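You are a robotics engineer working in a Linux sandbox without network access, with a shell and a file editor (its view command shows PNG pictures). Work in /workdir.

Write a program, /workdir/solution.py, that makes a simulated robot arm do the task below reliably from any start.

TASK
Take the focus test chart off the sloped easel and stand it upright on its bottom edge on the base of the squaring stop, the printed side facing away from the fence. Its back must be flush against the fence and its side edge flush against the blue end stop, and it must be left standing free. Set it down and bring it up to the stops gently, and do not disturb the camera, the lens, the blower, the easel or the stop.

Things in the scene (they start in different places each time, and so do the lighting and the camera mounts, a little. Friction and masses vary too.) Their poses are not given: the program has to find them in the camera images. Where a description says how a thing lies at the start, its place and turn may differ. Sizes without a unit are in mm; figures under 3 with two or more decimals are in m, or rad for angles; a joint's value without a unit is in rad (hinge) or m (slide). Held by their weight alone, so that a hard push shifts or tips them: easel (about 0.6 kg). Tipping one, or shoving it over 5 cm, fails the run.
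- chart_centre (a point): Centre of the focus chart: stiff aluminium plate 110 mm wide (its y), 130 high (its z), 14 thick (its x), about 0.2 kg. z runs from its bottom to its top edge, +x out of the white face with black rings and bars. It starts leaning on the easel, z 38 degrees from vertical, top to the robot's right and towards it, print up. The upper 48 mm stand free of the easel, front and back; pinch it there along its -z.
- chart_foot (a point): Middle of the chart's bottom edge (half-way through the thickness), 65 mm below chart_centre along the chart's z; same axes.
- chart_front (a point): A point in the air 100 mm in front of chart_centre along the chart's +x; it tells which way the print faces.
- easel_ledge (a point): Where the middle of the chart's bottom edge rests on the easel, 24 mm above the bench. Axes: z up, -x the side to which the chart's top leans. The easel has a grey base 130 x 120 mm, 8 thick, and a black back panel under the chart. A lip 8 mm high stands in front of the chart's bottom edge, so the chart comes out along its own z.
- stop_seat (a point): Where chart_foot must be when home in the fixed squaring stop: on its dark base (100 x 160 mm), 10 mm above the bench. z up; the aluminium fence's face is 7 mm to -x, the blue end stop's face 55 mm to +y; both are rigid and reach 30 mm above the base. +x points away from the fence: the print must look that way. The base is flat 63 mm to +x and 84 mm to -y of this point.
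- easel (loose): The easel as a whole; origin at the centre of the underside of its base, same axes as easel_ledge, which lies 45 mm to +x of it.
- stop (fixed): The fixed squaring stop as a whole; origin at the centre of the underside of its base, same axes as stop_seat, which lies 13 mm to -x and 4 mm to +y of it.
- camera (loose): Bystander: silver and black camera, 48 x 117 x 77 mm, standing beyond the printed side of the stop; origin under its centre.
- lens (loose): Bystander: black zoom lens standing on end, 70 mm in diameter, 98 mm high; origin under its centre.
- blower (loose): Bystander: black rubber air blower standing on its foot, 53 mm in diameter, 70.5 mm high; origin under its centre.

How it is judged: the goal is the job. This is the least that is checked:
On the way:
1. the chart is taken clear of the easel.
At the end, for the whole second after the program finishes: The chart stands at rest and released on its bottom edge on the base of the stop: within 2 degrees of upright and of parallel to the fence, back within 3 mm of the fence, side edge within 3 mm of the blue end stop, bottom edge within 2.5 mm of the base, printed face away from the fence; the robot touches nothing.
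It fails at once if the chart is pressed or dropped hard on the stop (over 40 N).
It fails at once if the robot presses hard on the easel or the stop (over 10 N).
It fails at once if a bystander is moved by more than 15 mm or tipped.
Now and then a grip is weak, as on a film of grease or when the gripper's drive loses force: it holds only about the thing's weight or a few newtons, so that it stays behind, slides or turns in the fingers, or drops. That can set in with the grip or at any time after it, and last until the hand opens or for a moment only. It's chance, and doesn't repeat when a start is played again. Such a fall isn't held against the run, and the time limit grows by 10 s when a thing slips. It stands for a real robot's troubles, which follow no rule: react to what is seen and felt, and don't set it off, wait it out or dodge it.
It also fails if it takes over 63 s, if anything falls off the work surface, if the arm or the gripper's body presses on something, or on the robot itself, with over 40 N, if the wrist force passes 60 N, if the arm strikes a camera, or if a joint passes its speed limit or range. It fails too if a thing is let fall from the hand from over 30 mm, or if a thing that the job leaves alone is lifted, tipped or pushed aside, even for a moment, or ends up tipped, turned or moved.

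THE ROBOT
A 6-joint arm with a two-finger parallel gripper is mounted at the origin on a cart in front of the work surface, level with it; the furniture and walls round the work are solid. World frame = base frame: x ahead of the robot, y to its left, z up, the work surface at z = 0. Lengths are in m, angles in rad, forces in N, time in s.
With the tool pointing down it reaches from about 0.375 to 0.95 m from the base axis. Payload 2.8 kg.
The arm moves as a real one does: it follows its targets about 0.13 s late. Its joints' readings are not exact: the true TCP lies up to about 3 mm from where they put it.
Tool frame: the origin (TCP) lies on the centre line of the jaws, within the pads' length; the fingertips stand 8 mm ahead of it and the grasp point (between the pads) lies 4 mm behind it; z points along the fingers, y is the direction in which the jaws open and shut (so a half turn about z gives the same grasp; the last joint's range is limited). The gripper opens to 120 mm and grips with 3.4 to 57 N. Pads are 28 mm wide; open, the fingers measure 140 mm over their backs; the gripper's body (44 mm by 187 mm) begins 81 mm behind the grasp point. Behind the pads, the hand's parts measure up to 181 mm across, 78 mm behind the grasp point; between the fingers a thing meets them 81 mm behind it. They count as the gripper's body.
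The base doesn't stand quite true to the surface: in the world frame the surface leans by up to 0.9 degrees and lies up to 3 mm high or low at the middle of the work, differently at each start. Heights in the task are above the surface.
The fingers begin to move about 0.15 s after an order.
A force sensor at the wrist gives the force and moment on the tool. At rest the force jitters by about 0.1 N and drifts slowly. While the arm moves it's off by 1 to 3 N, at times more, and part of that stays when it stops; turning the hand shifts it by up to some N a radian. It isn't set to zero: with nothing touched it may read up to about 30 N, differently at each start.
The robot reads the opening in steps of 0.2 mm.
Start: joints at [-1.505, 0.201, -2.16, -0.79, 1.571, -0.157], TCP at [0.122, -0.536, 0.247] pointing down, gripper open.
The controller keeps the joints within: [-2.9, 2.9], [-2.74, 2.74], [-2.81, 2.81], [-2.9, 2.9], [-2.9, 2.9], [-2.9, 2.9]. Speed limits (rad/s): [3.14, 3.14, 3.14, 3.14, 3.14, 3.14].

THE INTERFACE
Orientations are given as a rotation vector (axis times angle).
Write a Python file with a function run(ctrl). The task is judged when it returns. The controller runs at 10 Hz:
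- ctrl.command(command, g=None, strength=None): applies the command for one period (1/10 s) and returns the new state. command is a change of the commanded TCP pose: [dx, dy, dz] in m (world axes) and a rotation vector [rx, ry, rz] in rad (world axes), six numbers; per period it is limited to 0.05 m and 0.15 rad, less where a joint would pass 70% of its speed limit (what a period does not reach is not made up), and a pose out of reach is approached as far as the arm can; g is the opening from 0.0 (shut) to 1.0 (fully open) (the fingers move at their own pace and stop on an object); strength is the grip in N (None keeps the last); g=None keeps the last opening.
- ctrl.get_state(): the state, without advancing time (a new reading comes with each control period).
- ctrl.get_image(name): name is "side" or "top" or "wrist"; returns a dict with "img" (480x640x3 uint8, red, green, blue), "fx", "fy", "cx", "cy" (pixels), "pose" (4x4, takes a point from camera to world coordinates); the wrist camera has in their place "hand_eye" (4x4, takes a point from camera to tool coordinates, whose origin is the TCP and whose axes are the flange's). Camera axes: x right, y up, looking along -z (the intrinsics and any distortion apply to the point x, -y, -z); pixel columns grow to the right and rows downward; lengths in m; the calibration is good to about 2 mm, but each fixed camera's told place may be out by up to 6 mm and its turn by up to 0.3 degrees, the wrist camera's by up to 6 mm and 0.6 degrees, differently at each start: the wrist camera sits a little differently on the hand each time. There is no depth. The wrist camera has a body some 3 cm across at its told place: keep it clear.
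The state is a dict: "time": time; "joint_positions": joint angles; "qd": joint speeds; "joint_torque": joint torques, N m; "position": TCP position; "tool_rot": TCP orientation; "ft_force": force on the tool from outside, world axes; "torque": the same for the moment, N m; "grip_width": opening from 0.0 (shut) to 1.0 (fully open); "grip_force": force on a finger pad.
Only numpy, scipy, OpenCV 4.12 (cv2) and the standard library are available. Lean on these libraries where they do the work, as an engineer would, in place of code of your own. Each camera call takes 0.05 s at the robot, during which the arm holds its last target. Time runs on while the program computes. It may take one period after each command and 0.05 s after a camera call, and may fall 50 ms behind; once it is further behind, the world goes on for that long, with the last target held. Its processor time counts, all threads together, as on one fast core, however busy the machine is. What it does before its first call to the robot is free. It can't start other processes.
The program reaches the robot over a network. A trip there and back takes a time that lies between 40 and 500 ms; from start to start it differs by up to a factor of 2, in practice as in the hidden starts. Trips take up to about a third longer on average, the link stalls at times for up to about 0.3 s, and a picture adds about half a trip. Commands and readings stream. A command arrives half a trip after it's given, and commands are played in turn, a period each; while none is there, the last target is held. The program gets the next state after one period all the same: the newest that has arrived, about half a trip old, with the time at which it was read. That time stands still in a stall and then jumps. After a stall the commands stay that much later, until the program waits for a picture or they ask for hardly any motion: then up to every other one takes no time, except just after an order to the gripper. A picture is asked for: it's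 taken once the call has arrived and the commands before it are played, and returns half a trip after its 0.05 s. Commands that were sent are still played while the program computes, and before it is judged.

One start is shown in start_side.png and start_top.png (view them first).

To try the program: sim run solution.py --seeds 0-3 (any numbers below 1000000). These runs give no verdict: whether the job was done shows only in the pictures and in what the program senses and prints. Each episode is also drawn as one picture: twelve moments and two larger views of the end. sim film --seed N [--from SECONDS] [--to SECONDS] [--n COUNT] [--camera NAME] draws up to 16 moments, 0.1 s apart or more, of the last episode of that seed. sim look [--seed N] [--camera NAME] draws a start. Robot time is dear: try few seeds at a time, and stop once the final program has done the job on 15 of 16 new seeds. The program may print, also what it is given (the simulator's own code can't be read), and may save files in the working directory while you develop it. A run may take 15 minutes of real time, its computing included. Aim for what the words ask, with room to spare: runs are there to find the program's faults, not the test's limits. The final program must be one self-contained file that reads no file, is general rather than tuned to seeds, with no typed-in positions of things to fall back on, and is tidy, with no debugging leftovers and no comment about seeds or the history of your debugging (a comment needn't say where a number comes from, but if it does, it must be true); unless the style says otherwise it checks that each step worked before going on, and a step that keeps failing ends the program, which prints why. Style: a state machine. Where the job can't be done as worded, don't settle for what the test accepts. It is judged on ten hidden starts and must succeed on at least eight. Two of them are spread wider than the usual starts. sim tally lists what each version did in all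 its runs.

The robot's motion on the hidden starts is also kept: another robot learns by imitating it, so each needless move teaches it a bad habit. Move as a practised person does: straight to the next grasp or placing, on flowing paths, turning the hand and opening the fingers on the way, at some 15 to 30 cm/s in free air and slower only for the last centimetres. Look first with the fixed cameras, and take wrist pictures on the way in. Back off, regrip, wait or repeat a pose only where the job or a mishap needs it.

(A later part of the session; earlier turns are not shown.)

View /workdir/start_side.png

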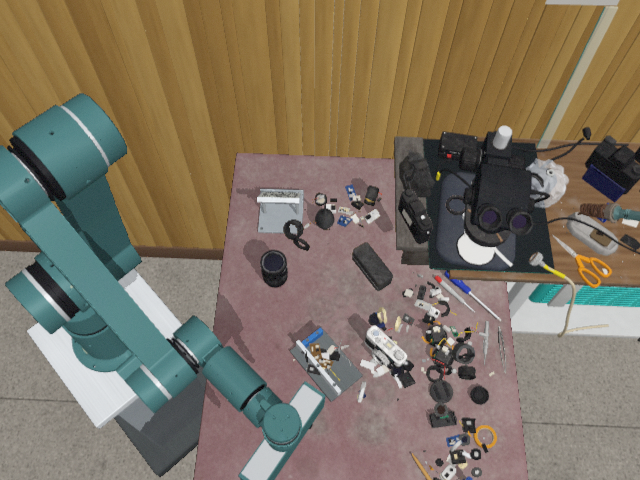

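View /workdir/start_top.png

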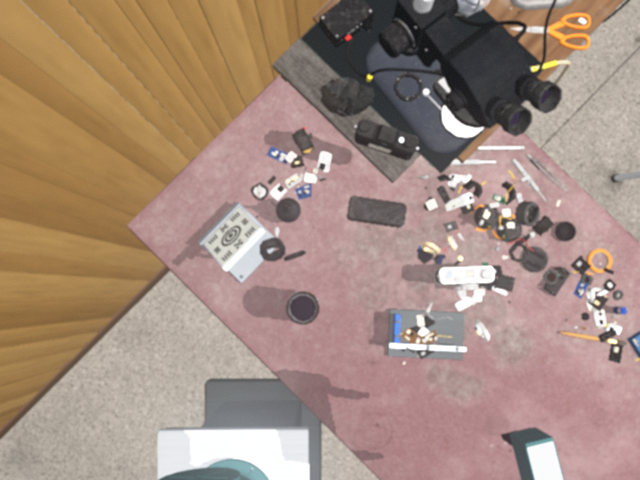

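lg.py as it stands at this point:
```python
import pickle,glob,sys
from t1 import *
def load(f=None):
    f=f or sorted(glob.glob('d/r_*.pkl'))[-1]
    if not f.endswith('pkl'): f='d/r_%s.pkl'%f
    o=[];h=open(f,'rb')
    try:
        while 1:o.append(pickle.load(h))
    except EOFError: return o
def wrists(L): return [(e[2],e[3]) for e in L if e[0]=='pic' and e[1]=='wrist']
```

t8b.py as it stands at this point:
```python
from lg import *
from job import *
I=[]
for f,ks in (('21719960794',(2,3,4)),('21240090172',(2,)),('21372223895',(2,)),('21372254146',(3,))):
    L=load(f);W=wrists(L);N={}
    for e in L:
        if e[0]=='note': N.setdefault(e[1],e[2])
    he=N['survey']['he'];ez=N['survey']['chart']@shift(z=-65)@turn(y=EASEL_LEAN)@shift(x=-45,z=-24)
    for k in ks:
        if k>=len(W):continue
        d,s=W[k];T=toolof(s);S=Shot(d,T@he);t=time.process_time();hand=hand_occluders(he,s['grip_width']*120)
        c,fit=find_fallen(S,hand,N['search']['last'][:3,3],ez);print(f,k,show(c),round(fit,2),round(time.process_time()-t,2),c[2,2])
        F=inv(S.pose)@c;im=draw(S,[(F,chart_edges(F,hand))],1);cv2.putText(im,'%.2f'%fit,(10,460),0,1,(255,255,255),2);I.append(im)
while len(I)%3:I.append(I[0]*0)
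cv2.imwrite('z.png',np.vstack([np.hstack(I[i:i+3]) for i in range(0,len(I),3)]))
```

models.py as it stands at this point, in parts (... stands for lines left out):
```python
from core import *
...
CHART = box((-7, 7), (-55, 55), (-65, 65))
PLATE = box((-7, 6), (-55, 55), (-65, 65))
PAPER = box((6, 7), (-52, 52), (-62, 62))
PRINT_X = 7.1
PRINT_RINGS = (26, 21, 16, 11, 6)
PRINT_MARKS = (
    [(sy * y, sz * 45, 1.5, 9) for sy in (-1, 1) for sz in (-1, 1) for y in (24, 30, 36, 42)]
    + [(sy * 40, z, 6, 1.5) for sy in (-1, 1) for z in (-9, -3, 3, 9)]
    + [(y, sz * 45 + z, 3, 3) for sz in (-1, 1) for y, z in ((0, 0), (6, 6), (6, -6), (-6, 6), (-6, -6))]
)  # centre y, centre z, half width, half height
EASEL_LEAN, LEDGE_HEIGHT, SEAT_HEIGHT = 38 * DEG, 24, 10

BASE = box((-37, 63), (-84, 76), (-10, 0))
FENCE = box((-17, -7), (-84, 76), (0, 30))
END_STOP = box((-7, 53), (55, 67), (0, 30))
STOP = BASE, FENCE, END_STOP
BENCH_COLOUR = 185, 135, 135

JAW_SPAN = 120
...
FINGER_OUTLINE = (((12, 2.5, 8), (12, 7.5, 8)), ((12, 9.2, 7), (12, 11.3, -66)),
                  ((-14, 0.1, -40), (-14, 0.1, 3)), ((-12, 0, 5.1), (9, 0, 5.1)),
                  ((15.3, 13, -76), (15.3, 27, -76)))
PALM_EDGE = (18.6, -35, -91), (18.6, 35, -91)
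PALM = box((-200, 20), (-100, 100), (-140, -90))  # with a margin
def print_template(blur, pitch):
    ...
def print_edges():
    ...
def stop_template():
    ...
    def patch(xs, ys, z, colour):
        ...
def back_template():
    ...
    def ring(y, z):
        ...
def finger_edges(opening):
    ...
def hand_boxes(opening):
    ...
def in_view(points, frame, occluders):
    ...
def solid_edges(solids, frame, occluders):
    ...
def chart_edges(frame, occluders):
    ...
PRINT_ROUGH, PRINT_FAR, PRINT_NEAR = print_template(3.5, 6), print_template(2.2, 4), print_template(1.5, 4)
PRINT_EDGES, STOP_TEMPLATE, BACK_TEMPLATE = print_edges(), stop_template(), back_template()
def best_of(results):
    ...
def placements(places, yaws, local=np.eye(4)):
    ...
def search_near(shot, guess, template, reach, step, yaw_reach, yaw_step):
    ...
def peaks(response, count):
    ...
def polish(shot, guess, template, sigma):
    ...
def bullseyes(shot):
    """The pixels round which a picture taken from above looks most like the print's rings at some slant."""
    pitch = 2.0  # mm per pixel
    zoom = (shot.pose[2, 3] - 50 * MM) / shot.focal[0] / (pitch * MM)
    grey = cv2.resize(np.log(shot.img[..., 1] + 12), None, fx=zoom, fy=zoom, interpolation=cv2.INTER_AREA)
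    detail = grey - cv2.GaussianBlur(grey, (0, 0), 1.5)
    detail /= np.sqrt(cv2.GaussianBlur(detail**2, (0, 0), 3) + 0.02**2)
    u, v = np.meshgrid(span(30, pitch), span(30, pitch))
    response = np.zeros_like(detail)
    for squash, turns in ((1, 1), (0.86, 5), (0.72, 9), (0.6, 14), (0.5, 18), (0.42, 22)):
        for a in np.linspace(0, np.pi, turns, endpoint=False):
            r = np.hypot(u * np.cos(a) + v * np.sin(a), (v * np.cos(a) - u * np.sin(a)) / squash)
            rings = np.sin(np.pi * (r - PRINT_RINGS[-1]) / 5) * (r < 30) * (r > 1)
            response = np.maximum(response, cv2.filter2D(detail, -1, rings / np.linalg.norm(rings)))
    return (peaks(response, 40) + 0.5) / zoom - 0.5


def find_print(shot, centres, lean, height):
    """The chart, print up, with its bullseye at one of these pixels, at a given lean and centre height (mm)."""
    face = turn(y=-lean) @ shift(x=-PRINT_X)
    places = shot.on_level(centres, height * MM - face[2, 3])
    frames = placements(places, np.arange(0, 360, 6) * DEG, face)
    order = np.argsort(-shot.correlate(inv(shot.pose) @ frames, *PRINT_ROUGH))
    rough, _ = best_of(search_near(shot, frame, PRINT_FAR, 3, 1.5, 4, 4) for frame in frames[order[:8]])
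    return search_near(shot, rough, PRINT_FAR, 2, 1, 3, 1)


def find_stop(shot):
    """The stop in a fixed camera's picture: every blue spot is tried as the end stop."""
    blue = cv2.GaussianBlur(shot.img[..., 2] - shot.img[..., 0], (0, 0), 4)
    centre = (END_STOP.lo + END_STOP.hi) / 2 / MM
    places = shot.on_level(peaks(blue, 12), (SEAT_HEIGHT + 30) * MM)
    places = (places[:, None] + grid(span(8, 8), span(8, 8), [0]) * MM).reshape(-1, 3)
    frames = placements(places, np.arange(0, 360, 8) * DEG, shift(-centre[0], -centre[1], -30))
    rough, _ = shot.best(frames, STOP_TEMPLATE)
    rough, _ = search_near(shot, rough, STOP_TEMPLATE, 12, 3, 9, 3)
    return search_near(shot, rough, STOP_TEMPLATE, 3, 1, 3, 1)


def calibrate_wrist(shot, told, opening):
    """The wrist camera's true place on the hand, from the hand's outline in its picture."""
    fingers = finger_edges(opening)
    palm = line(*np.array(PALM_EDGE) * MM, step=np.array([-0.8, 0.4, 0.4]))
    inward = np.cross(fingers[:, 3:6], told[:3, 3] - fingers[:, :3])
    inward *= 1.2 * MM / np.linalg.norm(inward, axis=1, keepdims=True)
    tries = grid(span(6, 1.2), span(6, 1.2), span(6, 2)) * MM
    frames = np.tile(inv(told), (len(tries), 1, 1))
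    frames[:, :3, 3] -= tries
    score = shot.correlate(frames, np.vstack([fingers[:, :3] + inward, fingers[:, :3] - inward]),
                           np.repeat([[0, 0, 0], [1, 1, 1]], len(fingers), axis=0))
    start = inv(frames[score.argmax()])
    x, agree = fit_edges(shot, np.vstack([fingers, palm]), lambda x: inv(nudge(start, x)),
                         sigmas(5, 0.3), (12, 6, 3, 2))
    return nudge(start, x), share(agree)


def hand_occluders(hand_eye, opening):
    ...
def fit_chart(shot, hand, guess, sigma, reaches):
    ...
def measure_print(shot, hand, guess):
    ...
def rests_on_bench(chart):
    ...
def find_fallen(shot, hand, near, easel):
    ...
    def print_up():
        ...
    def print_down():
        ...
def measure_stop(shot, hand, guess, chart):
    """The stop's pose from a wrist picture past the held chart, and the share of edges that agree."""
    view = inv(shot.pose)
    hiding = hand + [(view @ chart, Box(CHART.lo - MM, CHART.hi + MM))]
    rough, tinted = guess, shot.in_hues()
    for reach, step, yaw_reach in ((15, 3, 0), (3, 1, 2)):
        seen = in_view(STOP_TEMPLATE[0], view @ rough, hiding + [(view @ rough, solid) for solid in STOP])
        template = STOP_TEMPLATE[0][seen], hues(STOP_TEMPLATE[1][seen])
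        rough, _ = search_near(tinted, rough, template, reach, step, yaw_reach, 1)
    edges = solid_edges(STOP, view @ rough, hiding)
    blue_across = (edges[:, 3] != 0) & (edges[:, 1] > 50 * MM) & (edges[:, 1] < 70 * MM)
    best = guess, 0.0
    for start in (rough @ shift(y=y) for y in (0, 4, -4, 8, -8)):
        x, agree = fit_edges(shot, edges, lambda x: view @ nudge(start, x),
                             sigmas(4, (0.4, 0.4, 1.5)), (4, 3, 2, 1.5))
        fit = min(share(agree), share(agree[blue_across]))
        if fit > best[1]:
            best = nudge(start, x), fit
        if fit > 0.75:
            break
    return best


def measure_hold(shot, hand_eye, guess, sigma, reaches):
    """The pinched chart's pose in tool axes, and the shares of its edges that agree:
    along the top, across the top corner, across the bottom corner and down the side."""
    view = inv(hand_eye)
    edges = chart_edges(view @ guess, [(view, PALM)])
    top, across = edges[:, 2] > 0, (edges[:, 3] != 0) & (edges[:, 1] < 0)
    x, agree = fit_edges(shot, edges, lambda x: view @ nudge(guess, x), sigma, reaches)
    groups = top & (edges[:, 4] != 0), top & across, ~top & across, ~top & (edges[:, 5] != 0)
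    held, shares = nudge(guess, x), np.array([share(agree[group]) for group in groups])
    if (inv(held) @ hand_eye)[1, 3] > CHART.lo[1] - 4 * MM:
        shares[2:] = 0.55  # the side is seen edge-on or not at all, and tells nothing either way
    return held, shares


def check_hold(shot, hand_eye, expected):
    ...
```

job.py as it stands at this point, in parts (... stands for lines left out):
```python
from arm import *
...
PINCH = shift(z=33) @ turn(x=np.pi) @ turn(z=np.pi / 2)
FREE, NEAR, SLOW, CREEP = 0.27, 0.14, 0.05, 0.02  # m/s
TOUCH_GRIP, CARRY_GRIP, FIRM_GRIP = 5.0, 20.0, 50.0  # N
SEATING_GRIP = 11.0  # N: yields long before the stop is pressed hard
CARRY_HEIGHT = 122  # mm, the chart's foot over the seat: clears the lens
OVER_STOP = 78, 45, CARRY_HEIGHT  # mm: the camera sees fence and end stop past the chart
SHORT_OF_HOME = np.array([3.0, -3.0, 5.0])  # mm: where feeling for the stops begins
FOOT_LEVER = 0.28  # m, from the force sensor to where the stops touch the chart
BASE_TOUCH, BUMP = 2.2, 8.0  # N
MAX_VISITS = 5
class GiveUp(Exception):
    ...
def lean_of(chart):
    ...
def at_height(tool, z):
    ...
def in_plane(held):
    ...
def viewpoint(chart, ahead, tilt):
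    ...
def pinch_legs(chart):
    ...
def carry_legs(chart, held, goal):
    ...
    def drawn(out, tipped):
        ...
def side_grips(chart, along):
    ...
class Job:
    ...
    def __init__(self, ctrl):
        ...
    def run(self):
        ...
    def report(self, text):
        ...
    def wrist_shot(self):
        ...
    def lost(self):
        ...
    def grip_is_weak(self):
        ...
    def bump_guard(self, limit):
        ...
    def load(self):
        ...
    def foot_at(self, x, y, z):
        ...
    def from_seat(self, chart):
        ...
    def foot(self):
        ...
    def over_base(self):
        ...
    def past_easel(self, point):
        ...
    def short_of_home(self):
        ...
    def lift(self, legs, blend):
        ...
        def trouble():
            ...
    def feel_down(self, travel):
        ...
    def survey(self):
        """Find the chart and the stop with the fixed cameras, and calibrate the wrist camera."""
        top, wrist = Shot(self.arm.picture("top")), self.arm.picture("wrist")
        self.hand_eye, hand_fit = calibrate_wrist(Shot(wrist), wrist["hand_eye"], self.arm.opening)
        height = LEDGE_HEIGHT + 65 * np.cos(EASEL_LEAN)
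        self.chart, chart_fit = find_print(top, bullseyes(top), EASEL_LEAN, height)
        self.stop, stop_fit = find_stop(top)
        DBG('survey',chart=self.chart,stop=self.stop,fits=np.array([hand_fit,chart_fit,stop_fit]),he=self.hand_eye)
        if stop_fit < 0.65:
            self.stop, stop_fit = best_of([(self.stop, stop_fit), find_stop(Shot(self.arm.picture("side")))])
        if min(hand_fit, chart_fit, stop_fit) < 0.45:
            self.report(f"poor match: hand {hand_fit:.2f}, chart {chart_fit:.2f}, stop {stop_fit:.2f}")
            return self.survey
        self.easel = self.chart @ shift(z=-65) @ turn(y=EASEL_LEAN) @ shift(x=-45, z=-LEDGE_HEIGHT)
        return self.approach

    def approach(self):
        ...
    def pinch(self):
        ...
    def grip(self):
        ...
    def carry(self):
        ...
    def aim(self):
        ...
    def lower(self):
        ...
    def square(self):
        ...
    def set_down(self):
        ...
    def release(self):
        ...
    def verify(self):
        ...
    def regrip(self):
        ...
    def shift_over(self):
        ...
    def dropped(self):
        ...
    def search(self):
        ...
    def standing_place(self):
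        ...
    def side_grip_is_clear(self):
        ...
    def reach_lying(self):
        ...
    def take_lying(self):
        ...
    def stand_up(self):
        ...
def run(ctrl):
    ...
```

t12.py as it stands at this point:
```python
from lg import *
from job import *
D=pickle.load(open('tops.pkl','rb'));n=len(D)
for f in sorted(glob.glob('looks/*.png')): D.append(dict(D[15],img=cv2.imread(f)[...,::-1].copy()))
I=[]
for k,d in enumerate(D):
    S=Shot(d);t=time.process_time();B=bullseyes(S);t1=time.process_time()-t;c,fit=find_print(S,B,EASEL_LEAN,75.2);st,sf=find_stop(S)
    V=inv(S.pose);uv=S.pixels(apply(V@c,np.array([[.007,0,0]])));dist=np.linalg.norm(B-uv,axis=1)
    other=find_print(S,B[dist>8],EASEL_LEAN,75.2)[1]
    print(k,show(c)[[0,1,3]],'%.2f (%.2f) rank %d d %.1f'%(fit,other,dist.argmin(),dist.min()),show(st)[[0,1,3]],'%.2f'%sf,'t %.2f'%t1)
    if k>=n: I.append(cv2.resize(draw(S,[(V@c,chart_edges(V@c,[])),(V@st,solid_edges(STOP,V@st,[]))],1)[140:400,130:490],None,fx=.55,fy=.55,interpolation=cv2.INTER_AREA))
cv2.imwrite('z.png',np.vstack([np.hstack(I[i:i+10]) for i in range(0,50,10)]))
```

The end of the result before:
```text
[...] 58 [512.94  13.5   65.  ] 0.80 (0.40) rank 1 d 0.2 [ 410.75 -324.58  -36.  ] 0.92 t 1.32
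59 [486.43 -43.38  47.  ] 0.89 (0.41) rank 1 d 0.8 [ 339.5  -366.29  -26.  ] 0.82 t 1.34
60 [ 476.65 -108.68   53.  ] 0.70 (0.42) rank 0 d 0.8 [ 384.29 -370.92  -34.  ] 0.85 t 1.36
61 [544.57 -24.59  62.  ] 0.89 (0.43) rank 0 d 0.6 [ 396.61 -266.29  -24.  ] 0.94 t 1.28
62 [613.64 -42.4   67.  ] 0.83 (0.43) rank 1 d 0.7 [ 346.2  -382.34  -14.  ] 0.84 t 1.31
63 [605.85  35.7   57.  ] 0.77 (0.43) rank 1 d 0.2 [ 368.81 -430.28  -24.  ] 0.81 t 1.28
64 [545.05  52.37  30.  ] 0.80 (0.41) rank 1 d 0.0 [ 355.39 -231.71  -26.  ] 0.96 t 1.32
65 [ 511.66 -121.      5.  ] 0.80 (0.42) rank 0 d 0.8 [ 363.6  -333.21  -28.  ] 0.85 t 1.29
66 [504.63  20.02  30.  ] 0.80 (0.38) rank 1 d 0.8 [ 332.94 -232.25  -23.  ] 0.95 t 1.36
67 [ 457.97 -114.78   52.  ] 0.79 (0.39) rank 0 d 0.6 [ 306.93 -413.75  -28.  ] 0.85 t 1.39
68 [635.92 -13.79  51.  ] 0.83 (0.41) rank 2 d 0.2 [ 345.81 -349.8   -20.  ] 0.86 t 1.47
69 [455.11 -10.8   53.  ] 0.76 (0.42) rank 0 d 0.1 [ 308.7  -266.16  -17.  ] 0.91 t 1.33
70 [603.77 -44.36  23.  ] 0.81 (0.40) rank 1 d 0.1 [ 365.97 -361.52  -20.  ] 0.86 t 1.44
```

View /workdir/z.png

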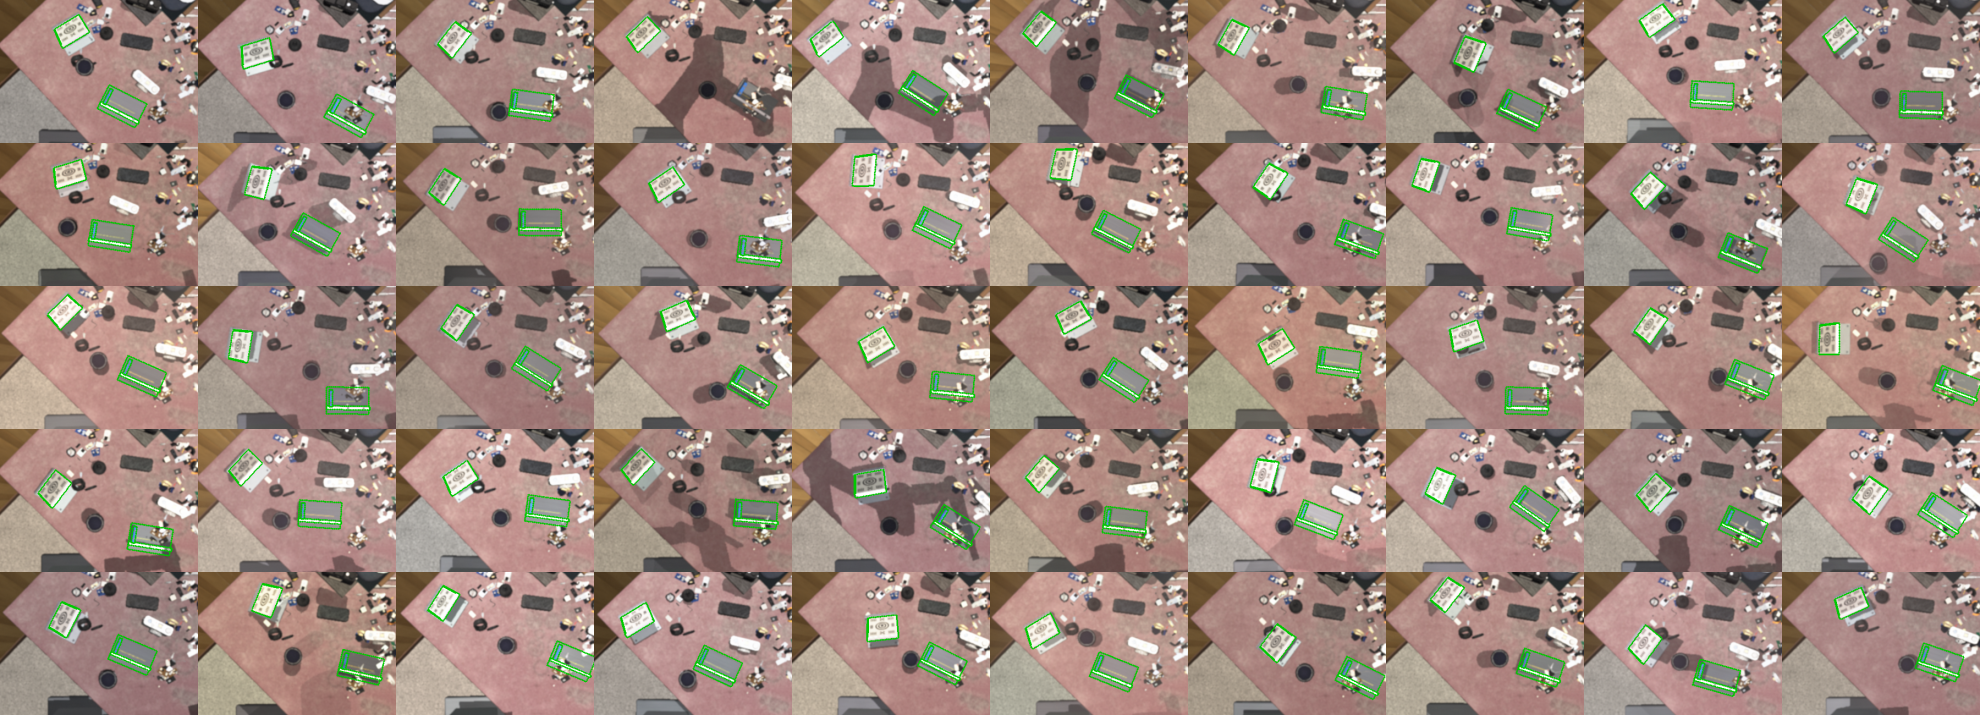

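```bash
cd /workdir && python3 - <<'E'
s=open('models.py').read()
def rep(a,b):
    global s
    assert s.count(a)==1,a
    s=s.replace(a,b)
rep('''    u, v = np.meshgrid(span(30, pitch), span(30, pitch))
    response = np.zeros_like(detail)
    for squash, turns in ((1, 1), (0.86, 5), (0.72, 9), (0.6, 14), (0.5, 18), (0.42, 22)):
''','''    u, v = np.meshgrid(span(26, pitch), span(26, pitch))
    response = np.zeros_like(detail)
    for squash, turns in ((0.95, 1), (0.78, 6), (0.62, 10), (0.48, 14)):
''')
rep('''(r < 30) * (r > 1)
            response = np.maximum(response, cv2.filter2D(detail, -1, rings / np.linalg.norm(rings)))
''','''(r < PRINT_RINGS[0])
            rings = (rings / np.linalg.norm(rings)).astype(np.float32)
            response = np.maximum(response, cv2.matchTemplate(padded, rings, cv2.TM_CCORR))
''')
rep("    response = np.zeros_like(detail)\n","    padded, response = np.pad(detail, len(u) // 2), np.zeros_like(detail)\n")
rep('''def find_print(shot, centres, lean, height):
    """The chart, print up, with its bullseye at one of these pixels, at a given lean and centre height (mm)."""''','''def find_print(shot, centres, lean, height, yaws=(0, 360)):
    """The chart, print up, with its bullseye at one of these pixels.

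    Its lean, the height of its centre (mm) and the range of the way it faces (degrees) are given.
    """''')
rep("np.arange(0, 360, 6) * DEG, face","np.arange(*yaws, 6) * DEG, face")
a=s.index("def find_stop(");b=s.index("def calibrate_wrist(")
s=s[:a]+'''def find_stop(shot):
    """The stop in a fixed camera's picture: every blue spot ahead of the robot is tried as the end stop."""
    tinted, tints = shot.in_hues(), (STOP_TEMPLATE[0], hues(STOP_TEMPLATE[1]))
    blue = cv2.GaussianBlur(tinted.img[..., 1] - tinted.img[..., 0], (0, 0), 4)
    centre = (END_STOP.lo + END_STOP.hi) / 2 / MM
    places = shot.on_level(peaks(blue, 200), (SEAT_HEIGHT + 30) * MM)
    places = places[(places[:, 0] > 0.1) & (np.linalg.norm(places, axis=1) < 1.0)][:14]
    places = (places[:, None] + grid(span(8, 8), span(8, 8), [0]) * MM).reshape(-1, 3)
    frames = placements(places, np.arange(0, 360, 8) * DEG, shift(-centre[0], -centre[1], -30))
    rough, _ = tinted.best(frames, tints)
    rough, _ = search_near(tinted, rough, tints, 12, 3, 9, 3)
    return search_near(tinted, rough, tints, 3, 1, 3, 1)


'''+s[b:]
open('models.py','w').write(s)
s=open('job.py').read()
rep("EASEL_LEAN, height)","EASEL_LEAN, height, EASEL_FACING)")
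open('job.py','w').write(s)
s=open('models.py').read()
rep("EASEL_LEAN, LEDGE_HEIGHT, SEAT_HEIGHT = 38 * DEG, 24, 10\n","EASEL_LEAN, LEDGE_HEIGHT, SEAT_HEIGHT = 38 * DEG, 24, 10\nEASEL_FACING = -45, 135  # degrees: the chart's top leans to the robot's right and towards it\n")
open('models.py','w').write(s)
E
sed -i 's/EASEL_LEAN,75.2)/EASEL_LEAN,75.2,EASEL_FACING)/g' t12.py; OMP_NUM_THREADS=1 python3 t12.py
```

```text
0 [598.22  27.47  49.  ] 0.86 (0.37) rank 0 d 0.2 [ 371.8 -271.3  -15. ] 0.92 t 0.18
1 [550.49  63.04  66.  ] 0.86 (0.36) rank 0 d 0.6 [ 370.03 -337.16  -15.  ] 0.88 t 0.18
2 [497.49  21.03  50.  ] 0.88 (0.38) rank 0 d 0.3 [ 418.94 -365.18  -15.  ] 0.90 t 0.17
3 [490.35 -94.93  13.  ] 0.85 (0.36) rank 0 d 0.3 [ 458.24 -329.82  -29.  ] 0.89 t 0.14
4 [624.68   8.71  21.  ] 0.86 (0.36) rank 0 d 0.2 [ 338.54 -361.19  -23.  ] 0.87 t 0.16
5 [556.66  -1.83  61.  ] 0.86 (0.37) rank 0 d 0.2 [ 392.21 -286.85  -11.  ] 0.92 t 0.16
6 [629.01  36.52  43.  ] 0.86 (0.37) rank 2 d 0.7 [ 395.29 -232.9   -24.  ] 0.93 t 0.16
7 [489.03 -35.34  60.  ] 0.87 (0.35) rank 0 d 0.2 [ 329.46 -374.42  -26.  ] 0.83 t 0.16
8 [611.44  19.67  67.  ] 0.85 (0.35) rank 0 d 0.3 [ 339.83 -413.14  -26.  ] 0.87 t 0.14
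9 [640.65  -3.14  76.  ] 0.86 (0.35) rank 3 d 1.0 [ 381.85 -293.9   -31.  ] 0.91 t 0.17
10 [651.41 -47.73  44.  ] 0.87 (0.38) rank 3 d 0.4 [ 341.66 -341.04  -24.  ] 0.86 t 0.16
11 [591.86 -27.64  26.  ] 0.71 (0.36) rank 0 d 0.8 [ 375.38 -409.81  -27.  ] 0.83 t 0.16
12 [ 525.31 -104.06   74.  ] 0.69 (0.39) rank 0 d 0.5 [ 347.78 -229.65  -32.  ] 0.91 t 0.16
13 [646.19  60.84  42.  ] 0.86 (0.38) rank 1 d 0.1 [ 309.72 -321.28   -3.  ] 0.88 t 0.16
14 [578.    51.86  27.  ] 0.86 (0.37) rank 0 d 0.0 [ 452.07 -370.43  -23.  ] 0.86 t 0.14
15 [576.06  80.29  50.  ] 0.86 (0.35) rank 0 d 0.2 [ 385.96 -328.01  -13.  ] 0.84 t 0.16
16 [663.45  -3.23  79.  ] 0.86 (0.37) rank 0 d 0.0 [ 351.71 -403.33  -27.  ] 0.85 t 0.14
17 [579.5   39.64  55.  ] 0.84 (0.37) rank 0 d 0.4 [ 323.67 -313.14  -12.  ] 0.88 t 0.16
18 [543.04 -43.23  69.  ] 0.88 (0.38) rank 0 d 0.3 [ 341.66 -363.73  -30.  ] 0.85 t 0.14
19 [553.8  -59.85  53.  ] 0.87 (0.35) rank 0 d 0.2 [ 361.87 -271.94  -26.  ] 0.86 t 0.16
20 [648.27  33.27  40.  ] 0.85 (0.35) rank 2 d 0.3 [ 358.51 -306.78  -17.  ] 0.87 t 0.15
21 [604.06 -51.03  30.  ] 0.84 (0.38) rank 0 d 0.2 [ 310.62 -221.93  -29.  ] 0.92 t 0.14
22 [523.81  -5.47  16.  ] 0.80 (0.41) rank 0 d 0.3 [ 271.9 -330.4  -31. ] 0.85 t 0.14
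23 [574.76  -2.69  52.  ] 0.88 (0.37) rank 0 d 0.1 [ 311.13 -277.07   -9.  ] 0.88 t 0.13
24 [593.33  30.77  42.  ] 0.85 (0.36) rank 2 d 0.6 [ 329.18 -369.62  -33.  ] 0.80 t 0.15
25 [579.17  83.16  38.  ] 0.84 (0.39) rank 5 d 0.8 [ 359.9  -258.86  -33.  ] 0.88 t 0.16
26 [614.86  29.15  50.  ] 0.85 (0.37) rank 2 d 0.6 [ 346.31 -326.88  -29.  ] 0.83 t 0.14
27 [584.61  43.74  60.  ] 0.85 (0.37) rank 4 d 0.2 [ 316.75 -356.91  -11.  ] 0.83 t 0.15
28 [519.36 -94.9   66.  ] 0.82 (0.34) rank 0 d 0.2 [ 294.37 -274.45  -26.  ] 0.88 t 0.16
29 [643.42 -57.13  34.  ] 0.82 (0.38) rank 2 d 0.7 [ 348.25 -251.18   -5.  ] 0.92 t 0.16
30 [591.65  -3.64  40.  ] 0.79 (0.39) rank 3 d 0.7 [ 310.01 -293.03   -2.  ] 0.87 t 0.15
31 [603.43 -44.5   15.  ] 0.84 (0.38) rank 1 d 0.5 [ 359.83 -184.1   -10.  ] 0.92 t 0.15
32 [574.19  -9.43  74.  ] 0.87 (0.36) rank 1 d 0.2 [ 367.08 -205.61  -30.  ] 0.90 t 0.16
33 [560.24  32.58  56.  ] 0.82 (0.37) rank 2 d 0.1 [ 406.51 -314.49   -1.  ] 0.87 t 0.20
34 [566.58 -54.33  33.  ] 0.87 (0.36) rank 0 d 0.0 [ 295.73 -391.02   -9.  ] 0.84 t 0.21
35 [614.25 -54.58  84.  ] 0.88 (0.37) rank 0 d 0.5 [ 390.57 -313.36  -27.  ] 0.91 t 0.15
36 [637.8  -59.94  77.  ] 0.90 (0.35) rank 0 d 0.6 [ 376.65 -240.57  -28.  ] 0.91 t 0.15
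37 [578.39 -90.68  55.  ] 0.83 (0.34) rank 0 d 0.9 [ 344.66 -412.16  -21.  ] 0.83 t 0.17
38 [602.86  64.92  70.  ] 0.85 (0.38) rank 4 d 0.7 [ 400.29 -310.83  -11.  ] 0.90 t 0.20
39 [545.33 -23.4   47.  ] 0.73 (0.35) rank 2 d 1.1 [ 291.66 -363.11  -24.  ] 0.88 t 0.16
40 [525.03 -79.08  67.  ] 0.87 (0.36) rank 0 d 0.2 [ 348.42 -220.83  -33.  ] 0.83 t 0.16
41 [623.08 -26.67  44.  ] 0.76 (0.38) rank 2 d 0.1 [ 367.3  -299.55  -26.  ] 0.87 t 0.16
42 [500.05  56.23  80.  ] 0.86 (0.39) rank 1 d 0.1 [ 272.66 -332.99   -2.  ] 0.86 t 0.16
43 [584.9  -14.17  55.  ] 0.84 (0.38) rank 1 d 0.7 [ 398.08 -293.52  -33.  ] 0.88 t 0.19
44 [608.49 -96.29  22.  ] 0.75 (0.37) rank 2 d 0.5 [ 329.38 -360.32  -31.  ] 0.85 t 0.16
45 [503.53 -95.93  30.  ] 0.80 (0.34) rank 0 d 0.6 [ 325.58 -372.33   -7.  ] 0.83 t 0.15
46 [602.86 -93.76  28.  ] 0.81 (0.38) rank 0 d 0.1 [ 357.69 -268.09  -34.  ] 0.91 t 0.17
47 [ 495.91 -109.5    31.  ] 0.59 (0.39) rank 0 d 0.4 [ 418.11 -338.69   -9.  ] 0.87 t 0.16
48 [535.75 -83.63  18.  ] 0.84 (0.38) rank 0 d 0.1 [ 272.06 -296.53   -4.  ] 0.86 t 0.19
49 [572.18 -32.63  54.  ] 0.82 (0.39) rank 0 d 0.2 [ 355.3  -391.04  -22.  ] 0.82 t 0.16
50 [522.44  37.69  88.  ] 0.86 (0.37) rank 1 d 0.4 [ 331.14 -428.24  -22.  ] 0.81 t 0.15
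51 [500.88  11.87  52.  ] 0.89 (0.35) rank 0 d 0.2 [ 290.7  -333.82  -10.  ] 0.81 t 0.15
52 [578.52  36.57  46.  ] 0.83 (0.43) rank 3 d 0.4 [ 384.48 -228.46   -6.  ] 0.87 t 0.16
53 [538.72 -24.39  33.  ] 0.83 (0.37) rank 0 d 0.5 [ 398.67 -341.33   -8.  ] 0.91 t 0.15
54 [581.35  50.7   46.  ] 0.81 (0.38) rank 1 d 0.1 [ 384.5  -380.74   -6.  ] 0.86 t 0.18
55 [518.12 -74.9    9.  ] 0.84 (0.35) rank 0 d 0.0 [ 337.13 -380.02  -34.  ] 0.79 t 0.17
56 [555.11  19.62  49.  ] 0.84 (0.35) rank 0 d 0.2 [ 357.01 -275.97   -8.  ] 0.89 t 0.16
57 [546.41 -67.92  73.  ] 0.84 (0.38) rank 0 d 0.7 [ 368.07 -259.42  -22.  ] 0.90 t 0.17
58 [513.23  13.12  65.  ] 0.79 (0.35) rank 0 d 0.1 [ 410.75 -324.99  -36.  ] 0.90 t 0.20
59 [485.53 -42.94  47.  ] 0.89 (0.39) rank 0 d 0.6 [ 341.5  -365.29  -26.  ] 0.86 t 0.15
60 [ 476.89 -107.84   53.  ] 0.70 (0.36) rank 0 d 0.4 [ 384.29 -370.92  -34.  ] 0.87 t 0.15
61 [544.3  -24.46  62.  ] 0.88 (0.38) rank 0 d 0.7 [ 397.61 -265.29  -24.  ] 0.91 t 0.17
62 [613.38 -42.27  67.  ] 0.84 (0.38) rank 1 d 0.5 [ 347.2  -381.34  -14.  ] 0.84 t 0.15
63 [606.61  35.85  57.  ] 0.77 (0.38) rank 4 d 0.5 [ 369.81 -430.28  -23.  ] 0.85 t 0.17
64 [544.91  52.62  30.  ] 0.80 (0.38) rank 0 d 0.1 [ 355.35 -230.75  -27.  ] 0.92 t 0.16
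65 [ 512.27 -120.34    5.  ] 0.80 (0.35) rank 0 d 0.7 [ 363.6  -332.21  -28.  ] 0.86 t 0.15
66 [503.74  20.81  30.  ] 0.80 (0.37) rank 0 d 0.9 [ 332.94 -230.25  -24.  ] 0.89 t 0.16
67 [ 457.62 -114.85   52.  ] 0.80 (0.38) rank 0 d 0.6 [ 306.93 -413.75  -27.  ] 0.83 t 0.15
68 [636.64 -14.48  52.  ] 0.84 (0.37) rank 3 d 0.7 [ 346.81 -348.8   -19.  ] 0.86 t 0.16
69 [455.36 -10.96  53.  ] 0.76 (0.35) rank 0 d 0.2 [ 308.7  -265.16  -17.  ] 0.88 t 0.15
70 [603.9  -44.63  23.  ] 0.82 (0.36) rank 1 d 0.2 [ 366.97 -361.52  -19.  ] 0.82 t 0.16
```

```bash
cd /workdir && cat > t13.py <<'E'
from lg import *
from job import *
I=[];rng=np.random.default_rng(0)
for f in sorted(glob.glob('d/r_2[12]*.pkl')):
    L=load(f[4:-4]);last=None;down=None
    for e in L:
        if e[0]=='note' and e[1]=='down' and down is None: down=e[2]['foot'][2]
    for e in L:
        if e[0]=='pic' and e[1]=='wrist': last=e
        if e[0]=='note':
            if e[1]=='survey': he=e[2]['he']
            if e[1]=='aim':
                d,s=last[2:4];T=toolof(s);S=Shot(d,T@he);hand=hand_occluders(he,s['grip_width']*120);c=T@inv(PINCH);g=e[2]['guess'];o=e[2]['stop']
                t=time.process_time();R=[measure_stop(S,hand,g@pose(rng.normal(size=3)*[.002,.002,0],[0,0,rng.normal()*.01]),c) for _ in range(6)]
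                true=o@shift(z=down or 0)
                print(f[4:-4],'down',down and round(down,1),' '.join('%.1f,%.1f,%.1f(%.2f)'%(*(inv(true)@r)[:3,3]*1e3,q) for r,q in R),round((time.process_time()-t)/6,2))
                V=inv(S.pose)
                if f[4:-4] in('22090029748','22183071570'): I.append(draw(S,[(V@o,solid_edges(STOP,V@o,hand+[(V@c,CHART)]))],4)[150:1150,1150:1900])
                break
cv2.imwrite('z.png',np.hstack(I))
E
OMP_NUM_THREADS=1 python3 t13.py
cat > t14.py <<'E'
from lg import *
from job import *
D=pickle.load(open('tops.pkl','rb'))
for f in sorted(glob.glob('looks/*.png')): D.append(dict(D[15],img=cv2.imread(f)[...,::-1].copy()))
out=[]
for k,d in enumerate(D):
    S=Shot(d);c,_=find_print(S,bullseyes(S),EASEL_LEAN,75.2,EASEL_FACING);st,_=find_stop(S);held=inv(PINCH)
    fa=lambda x,y,z: st@shift(x,y,z+65)@PINCH
    legs=[(viewpoint(c,22,24),FREE)]+pinch_legs(c)+carry_legs(c,held,fa(*OVER_STOP))+[(fa(0,0,0),NEAR),(viewpoint(st@shift(z=65),40,16),NEAR)]
    P=smooth_path(forward(START_JOINTS),legs,0.4);Q=np.array([joints(p) for p in P]);m=(JOINT_RANGE-abs(Q)).min(0)
    out.append((m.min(),k,m.argmin()+1,show(c)[[0,1,3]],show(st)[[0,1,3]],min(np.hypot(*wrist_frame(q)[:2,3]) for q in Q)))
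for o in sorted(out,key=lambda o:o[0])[:8]: print(o)
E
OMP_NUM_THREADS=1 python3 t14.py
```

View /workdir/z.png

```text
21076781014 down -0.7 0.0,0.0,0.7(0.76) 0.0,0.0,0.7(0.83) 0.0,0.0,0.7(0.78) -0.0,0.0,0.7(0.76) -0.0,0.0,0.7(0.76) 0.0,0.0,0.8(0.78) 0.07
21076784043 down 3.1 -0.0,0.0,-3.1(0.91) -0.0,0.0,-3.1(0.91) -0.0,-0.0,-3.1(0.91) -0.0,-0.0,-3.1(0.91) -0.0,0.0,-3.1(0.91) -0.0,0.0,-3.1(0.91) 0.06
21076824496 down -1.0 0.0,-0.0,1.0(0.94) 0.0,-0.0,1.0(0.94) 0.0,-0.0,1.0(0.94) -0.0,-0.0,1.0(0.94) -0.0,-0.0,1.0(0.94) 0.0,-0.0,1.0(0.94) 0.05
21076911840 down -1.1 0.0,-0.0,1.1(0.90) 0.0,-0.0,1.1(0.90) 0.0,0.0,1.1(0.90) 0.0,0.0,1.1(0.90) 0.0,-0.0,1.1(0.90) -0.0,0.0,1.1(0.90) 0.05
21099357872 down -0.6 -0.0,-0.0,0.5(0.86) -0.0,-0.0,0.5(0.87) -0.1,-0.0,0.4(0.87) -0.0,-0.0,0.6(0.87) -0.0,-0.0,0.5(0.86) -0.0,-0.0,0.5(0.87) 0.05
21100331393 down -2.3 0.0,-0.0,2.3(0.90) -0.0,-0.0,2.3(0.90) -0.0,-0.0,2.3(0.91) 0.0,-0.0,2.3(0.91) 0.0,-0.0,2.3(0.91) 0.0,-0.0,2.3(0.91) 0.05
21101169948 down 0.1 -0.1,-0.0,-0.2(0.82) -0.2,0.1,-0.6(0.82) 0.4,-0.2,1.0(0.85) -0.2,0.0,-0.5(0.81) -0.1,-0.0,-0.2(0.82) -0.1,-0.0,-0.3(0.82) 0.05
21103376565 down 0.8 0.0,-0.0,-0.7(0.80) 0.0,0.0,-0.7(0.80) 0.0,-0.0,-0.8(0.79) 0.1,0.0,-0.7(0.80) -0.0,0.0,-0.9(0.79) 0.0,-0.0,-0.8(0.79) 0.05
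21240090172 down 5.8 -0.0,-0.0,-5.8(0.91) -0.0,-0.0,-5.9(0.91) -0.0,-0.0,-5.9(0.91) -0.0,-0.0,-5.9(0.91) -0.0,-0.0,-5.9(0.91) -0.0,-0.0,-5.9(0.91) 0.05
21372292198 down None -0.0,0.0,-0.1(0.79) -0.2,0.2,-0.8(0.81) 0.0,-0.0,0.0(0.77) 0.2,-0.0,0.2(0.77) 0.2,-0.0,0.2(0.78) 0.0,0.0,-0.1(0.78) 0.06
21904326302 down 1.0 -0.0,0.0,-1.1(0.94) -0.0,0.0,-1.1(0.92) -0.0,0.0,-1.1(0.93) -0.0,0.0,-1.1(0.93) -0.0,0.0,-1.1(0.93) -0.0,0.0,-1.1(0.93) 0.05
21904514338 down 2.0 -0.1,0.0,-2.2(0.81) -0.0,0.0,-2.0(0.82) -0.1,0.0,-2.1(0.81) -0.0,-0.0,-2.0(0.82) -0.1,0.1,-2.2(0.82) -0.0,-0.0,-1.9(0.81) 0.06
21904776088 down 1.2 -0.0,0.0,-1.2(0.90) -0.0,-0.0,-1.2(0.90) 0.0,-0.0,-1.1(0.90) 0.0,-0.0,-1.1(0.89) -0.0,-0.0,-1.1(0.90) -0.0,0.0,-1.2(0.90) 0.05
22085868583 down 1.8 0.0,-0.0,-1.8(0.95) -0.0,-0.0,-1.8(0.95) -0.0,0.0,-1.8(0.95) 0.0,-0.0,-1.8(0.95) 0.0,-0.0,-1.7(0.95) 0.0,0.0,-1.8(0.95) 0.06
22089416575 down -0.1 -0.0,0.1,-0.0(0.86) 0.0,0.0,0.1(0.86) -0.0,0.0,0.1(0.87) -0.0,-0.0,0.1(0.86) -0.0,0.0,0.0(0.86) -0.0,0.0,0.0(0.86) 0.05
22089645709 down 2.5 -0.0,-0.0,-2.5(0.91) -0.0,0.0,-2.5(0.91) -0.0,-0.0,-2.5(0.92) -0.0,-0.0,-2.5(0.91) -0.0,-0.0,-2.5(0.91) -0.0,-0.0,-2.5(0.91) 0.05
22090029748 down 7.4 2.4,-2.3,0.6(0.82) 2.4,-2.3,0.6(0.82) 2.4,-2.3,0.6(0.82) 2.4,-2.4,0.6(0.82) 2.4,-2.3,0.6(0.82) 2.3,-2.3,0.3(0.83) 0.06
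22183071570 down -0.3 -0.1,0.1,0.1(0.84) -0.0,0.0,0.2(0.83) -0.2,0.2,-0.2(0.84) -0.0,0.0,0.3(0.83) -0.0,0.0,0.2(0.84) 0.0,-0.1,0.5(0.83) 0.06
22186082015 down 0.7 -0.0,0.0,-0.8(0.93) 0.0,0.0,-0.7(0.93) -0.0,0.0,-0.7(0.93) -0.0,0.0,-0.8(0.92) -0.0,0.0,-0.8(0.92) -0.0,0.0,-0.8(0.93) 0.05
(np.float64(0.08647493013744345), 3, np.int64(3), array([490.35, -94.93,  13.  ]), array([ 458.24, -329.82,  -29.  ]), np.float64(0.1809835883827079))
(np.float64(0.09573758743396033), 69, np.int64(3), array([455.36, -10.96,  53.  ]), array([ 308.7 , -265.16,  -17.  ]), np.float64(0.19099337201707994))
(np.float64(0.10694530409849934), 66, np.int64(3), array([503.74,  20.81,  30.  ]), array([ 332.94, -230.25,  -24.  ]), np.float64(0.18392028192120902))
(np.float64(0.10694709327464968), 21, np.int64(3), array([604.06, -51.03,  30.  ]), array([ 310.62, -221.93,  -29.  ]), np.float64(0.19730201588190446))
(np.float64(0.12957161939344175), 22, np.int64(3), array([523.81,  -5.47,  16.  ]), array([ 271.9, -330.4,  -31. ]), np.float64(0.19201894142060677))
(np.float64(0.14504510857703012), 55, np.int64(3), array([518.12, -74.9 ,   9.  ]), array([ 337.13, -380.02,  -34.  ]), np.float64(0.19883768911588498))
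(np.float64(0.15187472098879695), 64, np.int64(3), array([544.91,  52.62,  30.  ]), array([ 355.35, -230.75,  -27.  ]), np.float64(0.19518366410081178))
(np.float64(0.15403631969049814), 65, np.int64(3), array([ 512.27, -120.34,    5.  ]), array([ 363.6 , -332.21,  -28.  ]), np.float64(0.20202127530793512))
```

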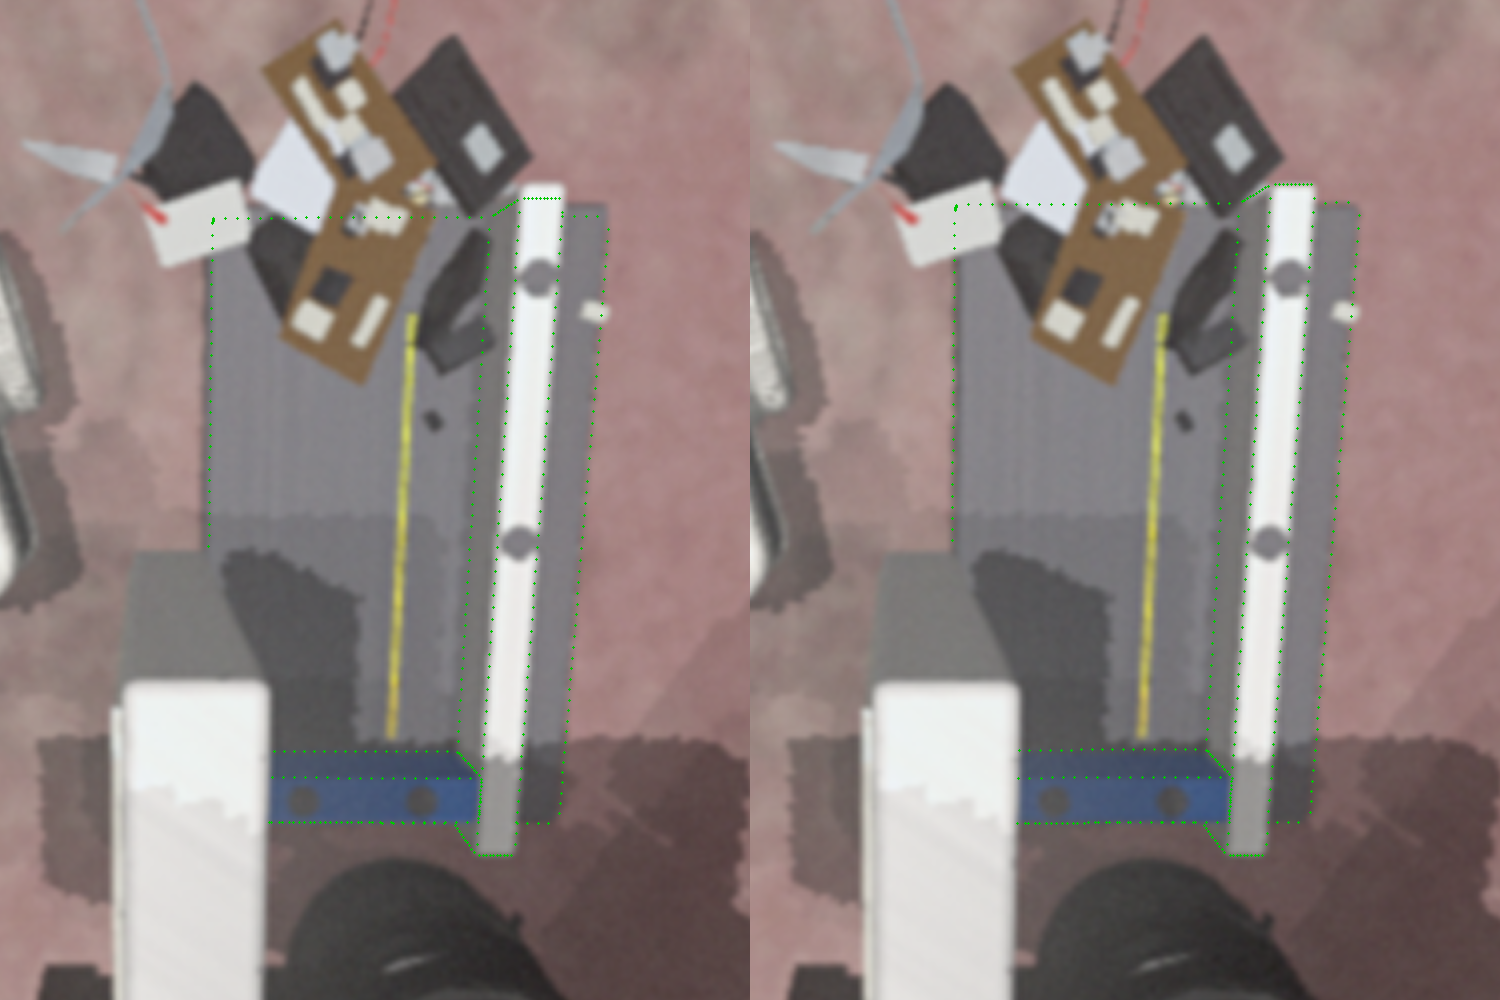

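```bash
cd /workdir && python3 - <<'E'
s=open('models.py').read()
def rep(a,b):
    global s
    assert s.count(a)==1,a
    s=s.replace(a,b)
a=s.index("    best = guess, 0.0\n    for start in (rough @ shift(y=y)");b=s.index("def measure_hold(")
s=s[:a]+'''
    def fit_from(start):
        x, agree = fit_edges(shot, edges, lambda x: view @ nudge(start, x),
                             sigmas(4, (0.4, 0.4, 1.5)), (4, 3, 2, 1.5))
        return nudge(start, x), min(share(agree), share(agree[blue_across]) + 0.1)

    best = best_of(fit_from(rough @ shift(z=z)) for z in (0, 5, -5))
    for y in (4, -4, 8, -8):
        if best[1] > 0.75:
            break
        best = best_of([best, fit_from(rough @ shift(y=y))])
    return best


'''+s[b:]
open('models.py','w').write(s)
E
sed -i 's/g=e\[2\]\[.guess.\];/g=e[2]["guess"];/; s/R=\[measure_stop(S,hand,g@pose(rng.normal(size=3)\*\[.002,.002,0\],\[0,0,rng.normal()\*.01\]),c) for _ in range(6)\]/R=[measure_stop(S,hand,g@pose(min(k,1)*rng.normal(size=3)*[.003,.003,.003],[0,0,min(k,1)*rng.normal()*.02]),c) for k in range(6)]/' t13.py; OMP_NUM_THREADS=1 python3 t13.py; sed -i 's/^I=\[\]$/I=[]/' t8b.py; OMP_NUM_THREADS=1 python3 t8b.py
```

```text
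21076781014 down -0.7 -0.0,0.0,0.7(0.89) 0.0,0.0,0.8(0.86) -0.0,0.0,0.6(0.88) -0.0,0.0,0.6(0.89) 0.0,0.0,0.7(0.86) -0.0,0.0,0.6(0.89) 0.1
21076784043 down 3.1 0.0,-0.0,-3.1(0.91) -0.0,0.0,-3.1(0.91) 0.0,-0.0,-3.0(0.92) 0.0,-0.0,-3.0(0.92) 0.0,-0.0,-3.1(0.92) 0.0,-0.0,-3.0(0.92) 0.1
21076824496 down -1.0 -0.0,-0.0,0.9(0.94) -0.0,-0.0,0.9(0.94) -0.0,-0.0,0.9(0.94) 0.0,-0.0,1.1(0.94) 0.0,-0.0,1.1(0.94) -0.0,-0.0,0.9(0.94) 0.1
21076911840 down -1.1 0.0,-0.0,1.2(0.90) 0.0,0.0,1.2(0.90) -0.0,0.0,1.0(0.90) 0.1,0.0,1.4(0.89) 0.0,-0.0,1.2(0.90) 0.0,-0.0,1.2(0.90) 0.1
21099357872 down -0.6 0.0,0.0,0.6(0.88) -0.1,0.0,0.4(0.87) -0.0,0.0,0.5(0.88) -0.0,-0.0,0.5(0.87) -0.0,-0.0,0.5(0.87) -0.1,-0.0,0.4(0.87) 0.1
21100331393 down -2.3 -0.0,0.0,2.2(0.91) -0.0,0.0,2.2(0.91) 0.0,-0.0,2.3(0.91) -0.0,0.0,2.3(0.91) -0.0,0.0,2.2(0.91) 0.0,-0.0,2.3(0.91) 0.11
21101169948 down 0.1 0.5,-0.2,0.9(0.86) 0.5,-0.2,0.9(0.86) -0.2,0.0,-0.5(0.83) -0.4,0.4,-1.6(0.81) 0.5,-0.2,0.9(0.86) 0.5,-0.2,0.8(0.86) 0.09
21103376565 down 0.8 -0.0,0.0,-0.9(0.79) 0.0,-0.0,-0.8(0.80) -0.4,0.3,-2.2(0.82) 0.2,0.0,-0.3(0.80) -0.3,0.3,-2.1(0.83) -0.3,0.3,-2.1(0.83) 0.1
21240090172 down 5.8 0.0,-0.0,-5.7(0.91) -0.0,-0.0,-5.9(0.91) -0.1,0.0,-6.1(0.90) -0.0,-0.0,-5.8(0.92) -0.0,-0.0,-5.8(0.92) -0.0,-0.0,-5.9(0.92) 0.09
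21372292198 down None 0.1,-0.0,0.2(0.78) -0.1,0.1,-0.4(0.79) 0.8,-0.8,3.0(0.81) -0.2,0.2,-0.8(0.82) -0.3,0.3,-1.0(0.82) -0.6,0.8,-2.7(0.80) 0.11
21904326302 down 1.0 -0.0,0.0,-1.1(0.94) 0.1,-0.0,-0.8(0.96) 0.0,0.0,-1.0(0.94) 0.1,-0.0,-0.9(0.96) 0.0,0.0,-1.0(0.95) -0.0,0.0,-1.1(0.93) 0.1
21904514338 down 2.0 -0.0,0.0,-2.0(0.82) -0.0,-0.0,-2.0(0.82) -0.0,-0.0,-2.0(0.82) -0.0,0.0,-2.1(0.82) -0.0,0.0,-2.0(0.81) -2.7,2.2,-10.5(0.81) 0.11
21904776088 down 1.2 -1.0,0.9,-4.4(0.91) -0.9,0.9,-4.2(0.92) -1.0,0.9,-4.4(0.92) -1.0,0.9,-4.3(0.91) -1.0,0.9,-4.4(0.92) -1.0,0.9,-4.4(0.92) 0.1
22085868583 down 1.8 0.0,0.0,-1.8(0.95) -0.0,-0.0,-1.8(0.95) 0.0,-0.0,-1.8(0.96) 0.0,-0.0,-1.8(0.95) 0.0,-0.0,-1.7(0.96) 0.0,-0.0,-1.8(0.96) 0.1
22089416575 down -0.1 -0.1,0.1,-0.3(0.87) 0.1,-0.1,0.4(0.87) -0.1,0.1,-0.3(0.86) -0.1,0.1,-0.4(0.87) 0.0,-0.1,0.1(0.87) -0.0,-0.0,0.1(0.87) 0.09
22089645709 down 2.5 0.0,0.0,-2.4(0.91) -0.0,0.0,-2.5(0.92) -0.0,-0.0,-2.5(0.91) -0.0,-0.0,-2.5(0.92) -0.0,-0.0,-2.5(0.91) -0.0,-0.0,-2.6(0.91) 0.09
22090029748 down 7.4 2.3,-2.3,0.4(0.82) 2.4,-2.4,0.7(0.82) 2.4,-2.3,0.6(0.82) 2.4,-2.3,0.5(0.82) 2.3,-2.3,0.3(0.82) 2.3,-2.3,0.4(0.82) 0.12
22183071570 down -0.3 0.0,-0.1,0.5(0.84) 0.1,-0.1,0.5(0.83) 0.0,-0.1,0.5(0.83) 0.1,-0.1,0.6(0.83) 0.0,-0.1,0.5(0.83) 0.1,-0.1,0.6(0.83) 0.1
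22186082015 down 0.7 0.0,-0.0,-0.6(0.93) -0.0,0.0,-0.9(0.93) 0.0,-0.0,-0.6(0.93) -0.0,0.0,-0.8(0.93) -0.0,0.0,-0.7(0.93) -0.0,0.0,-0.8(0.92) 0.1
21719960794 2 [ 488.08 -124.16   58.92    6.99  -22.86    0.24] 0.94 0.72 0.9214653844081944
21719960794 3 [ 488.88 -124.59   58.11    7.1   -23.15   -0.01] 0.76 1.36 0.9195119458042398
21719960794 4 [ 488.07 -124.98   58.78    7.3   -23.05   -0.15] 0.86 0.75 0.9201919655761202
21240090172 2 [ 579.12 -168.98    4.43  139.43   88.07   54.51] 0.74 1.61 0.019553837607495853
21372223895 2 [ 630.49 -130.11    9.95  171.24  -85.51   -9.2 ] 0.91 0.27 0.07729617699186023
21372254146 3 [620.38   6.88   0.    21.     0.     0.  ] 0.0 1.19 0.9999999999999999
```

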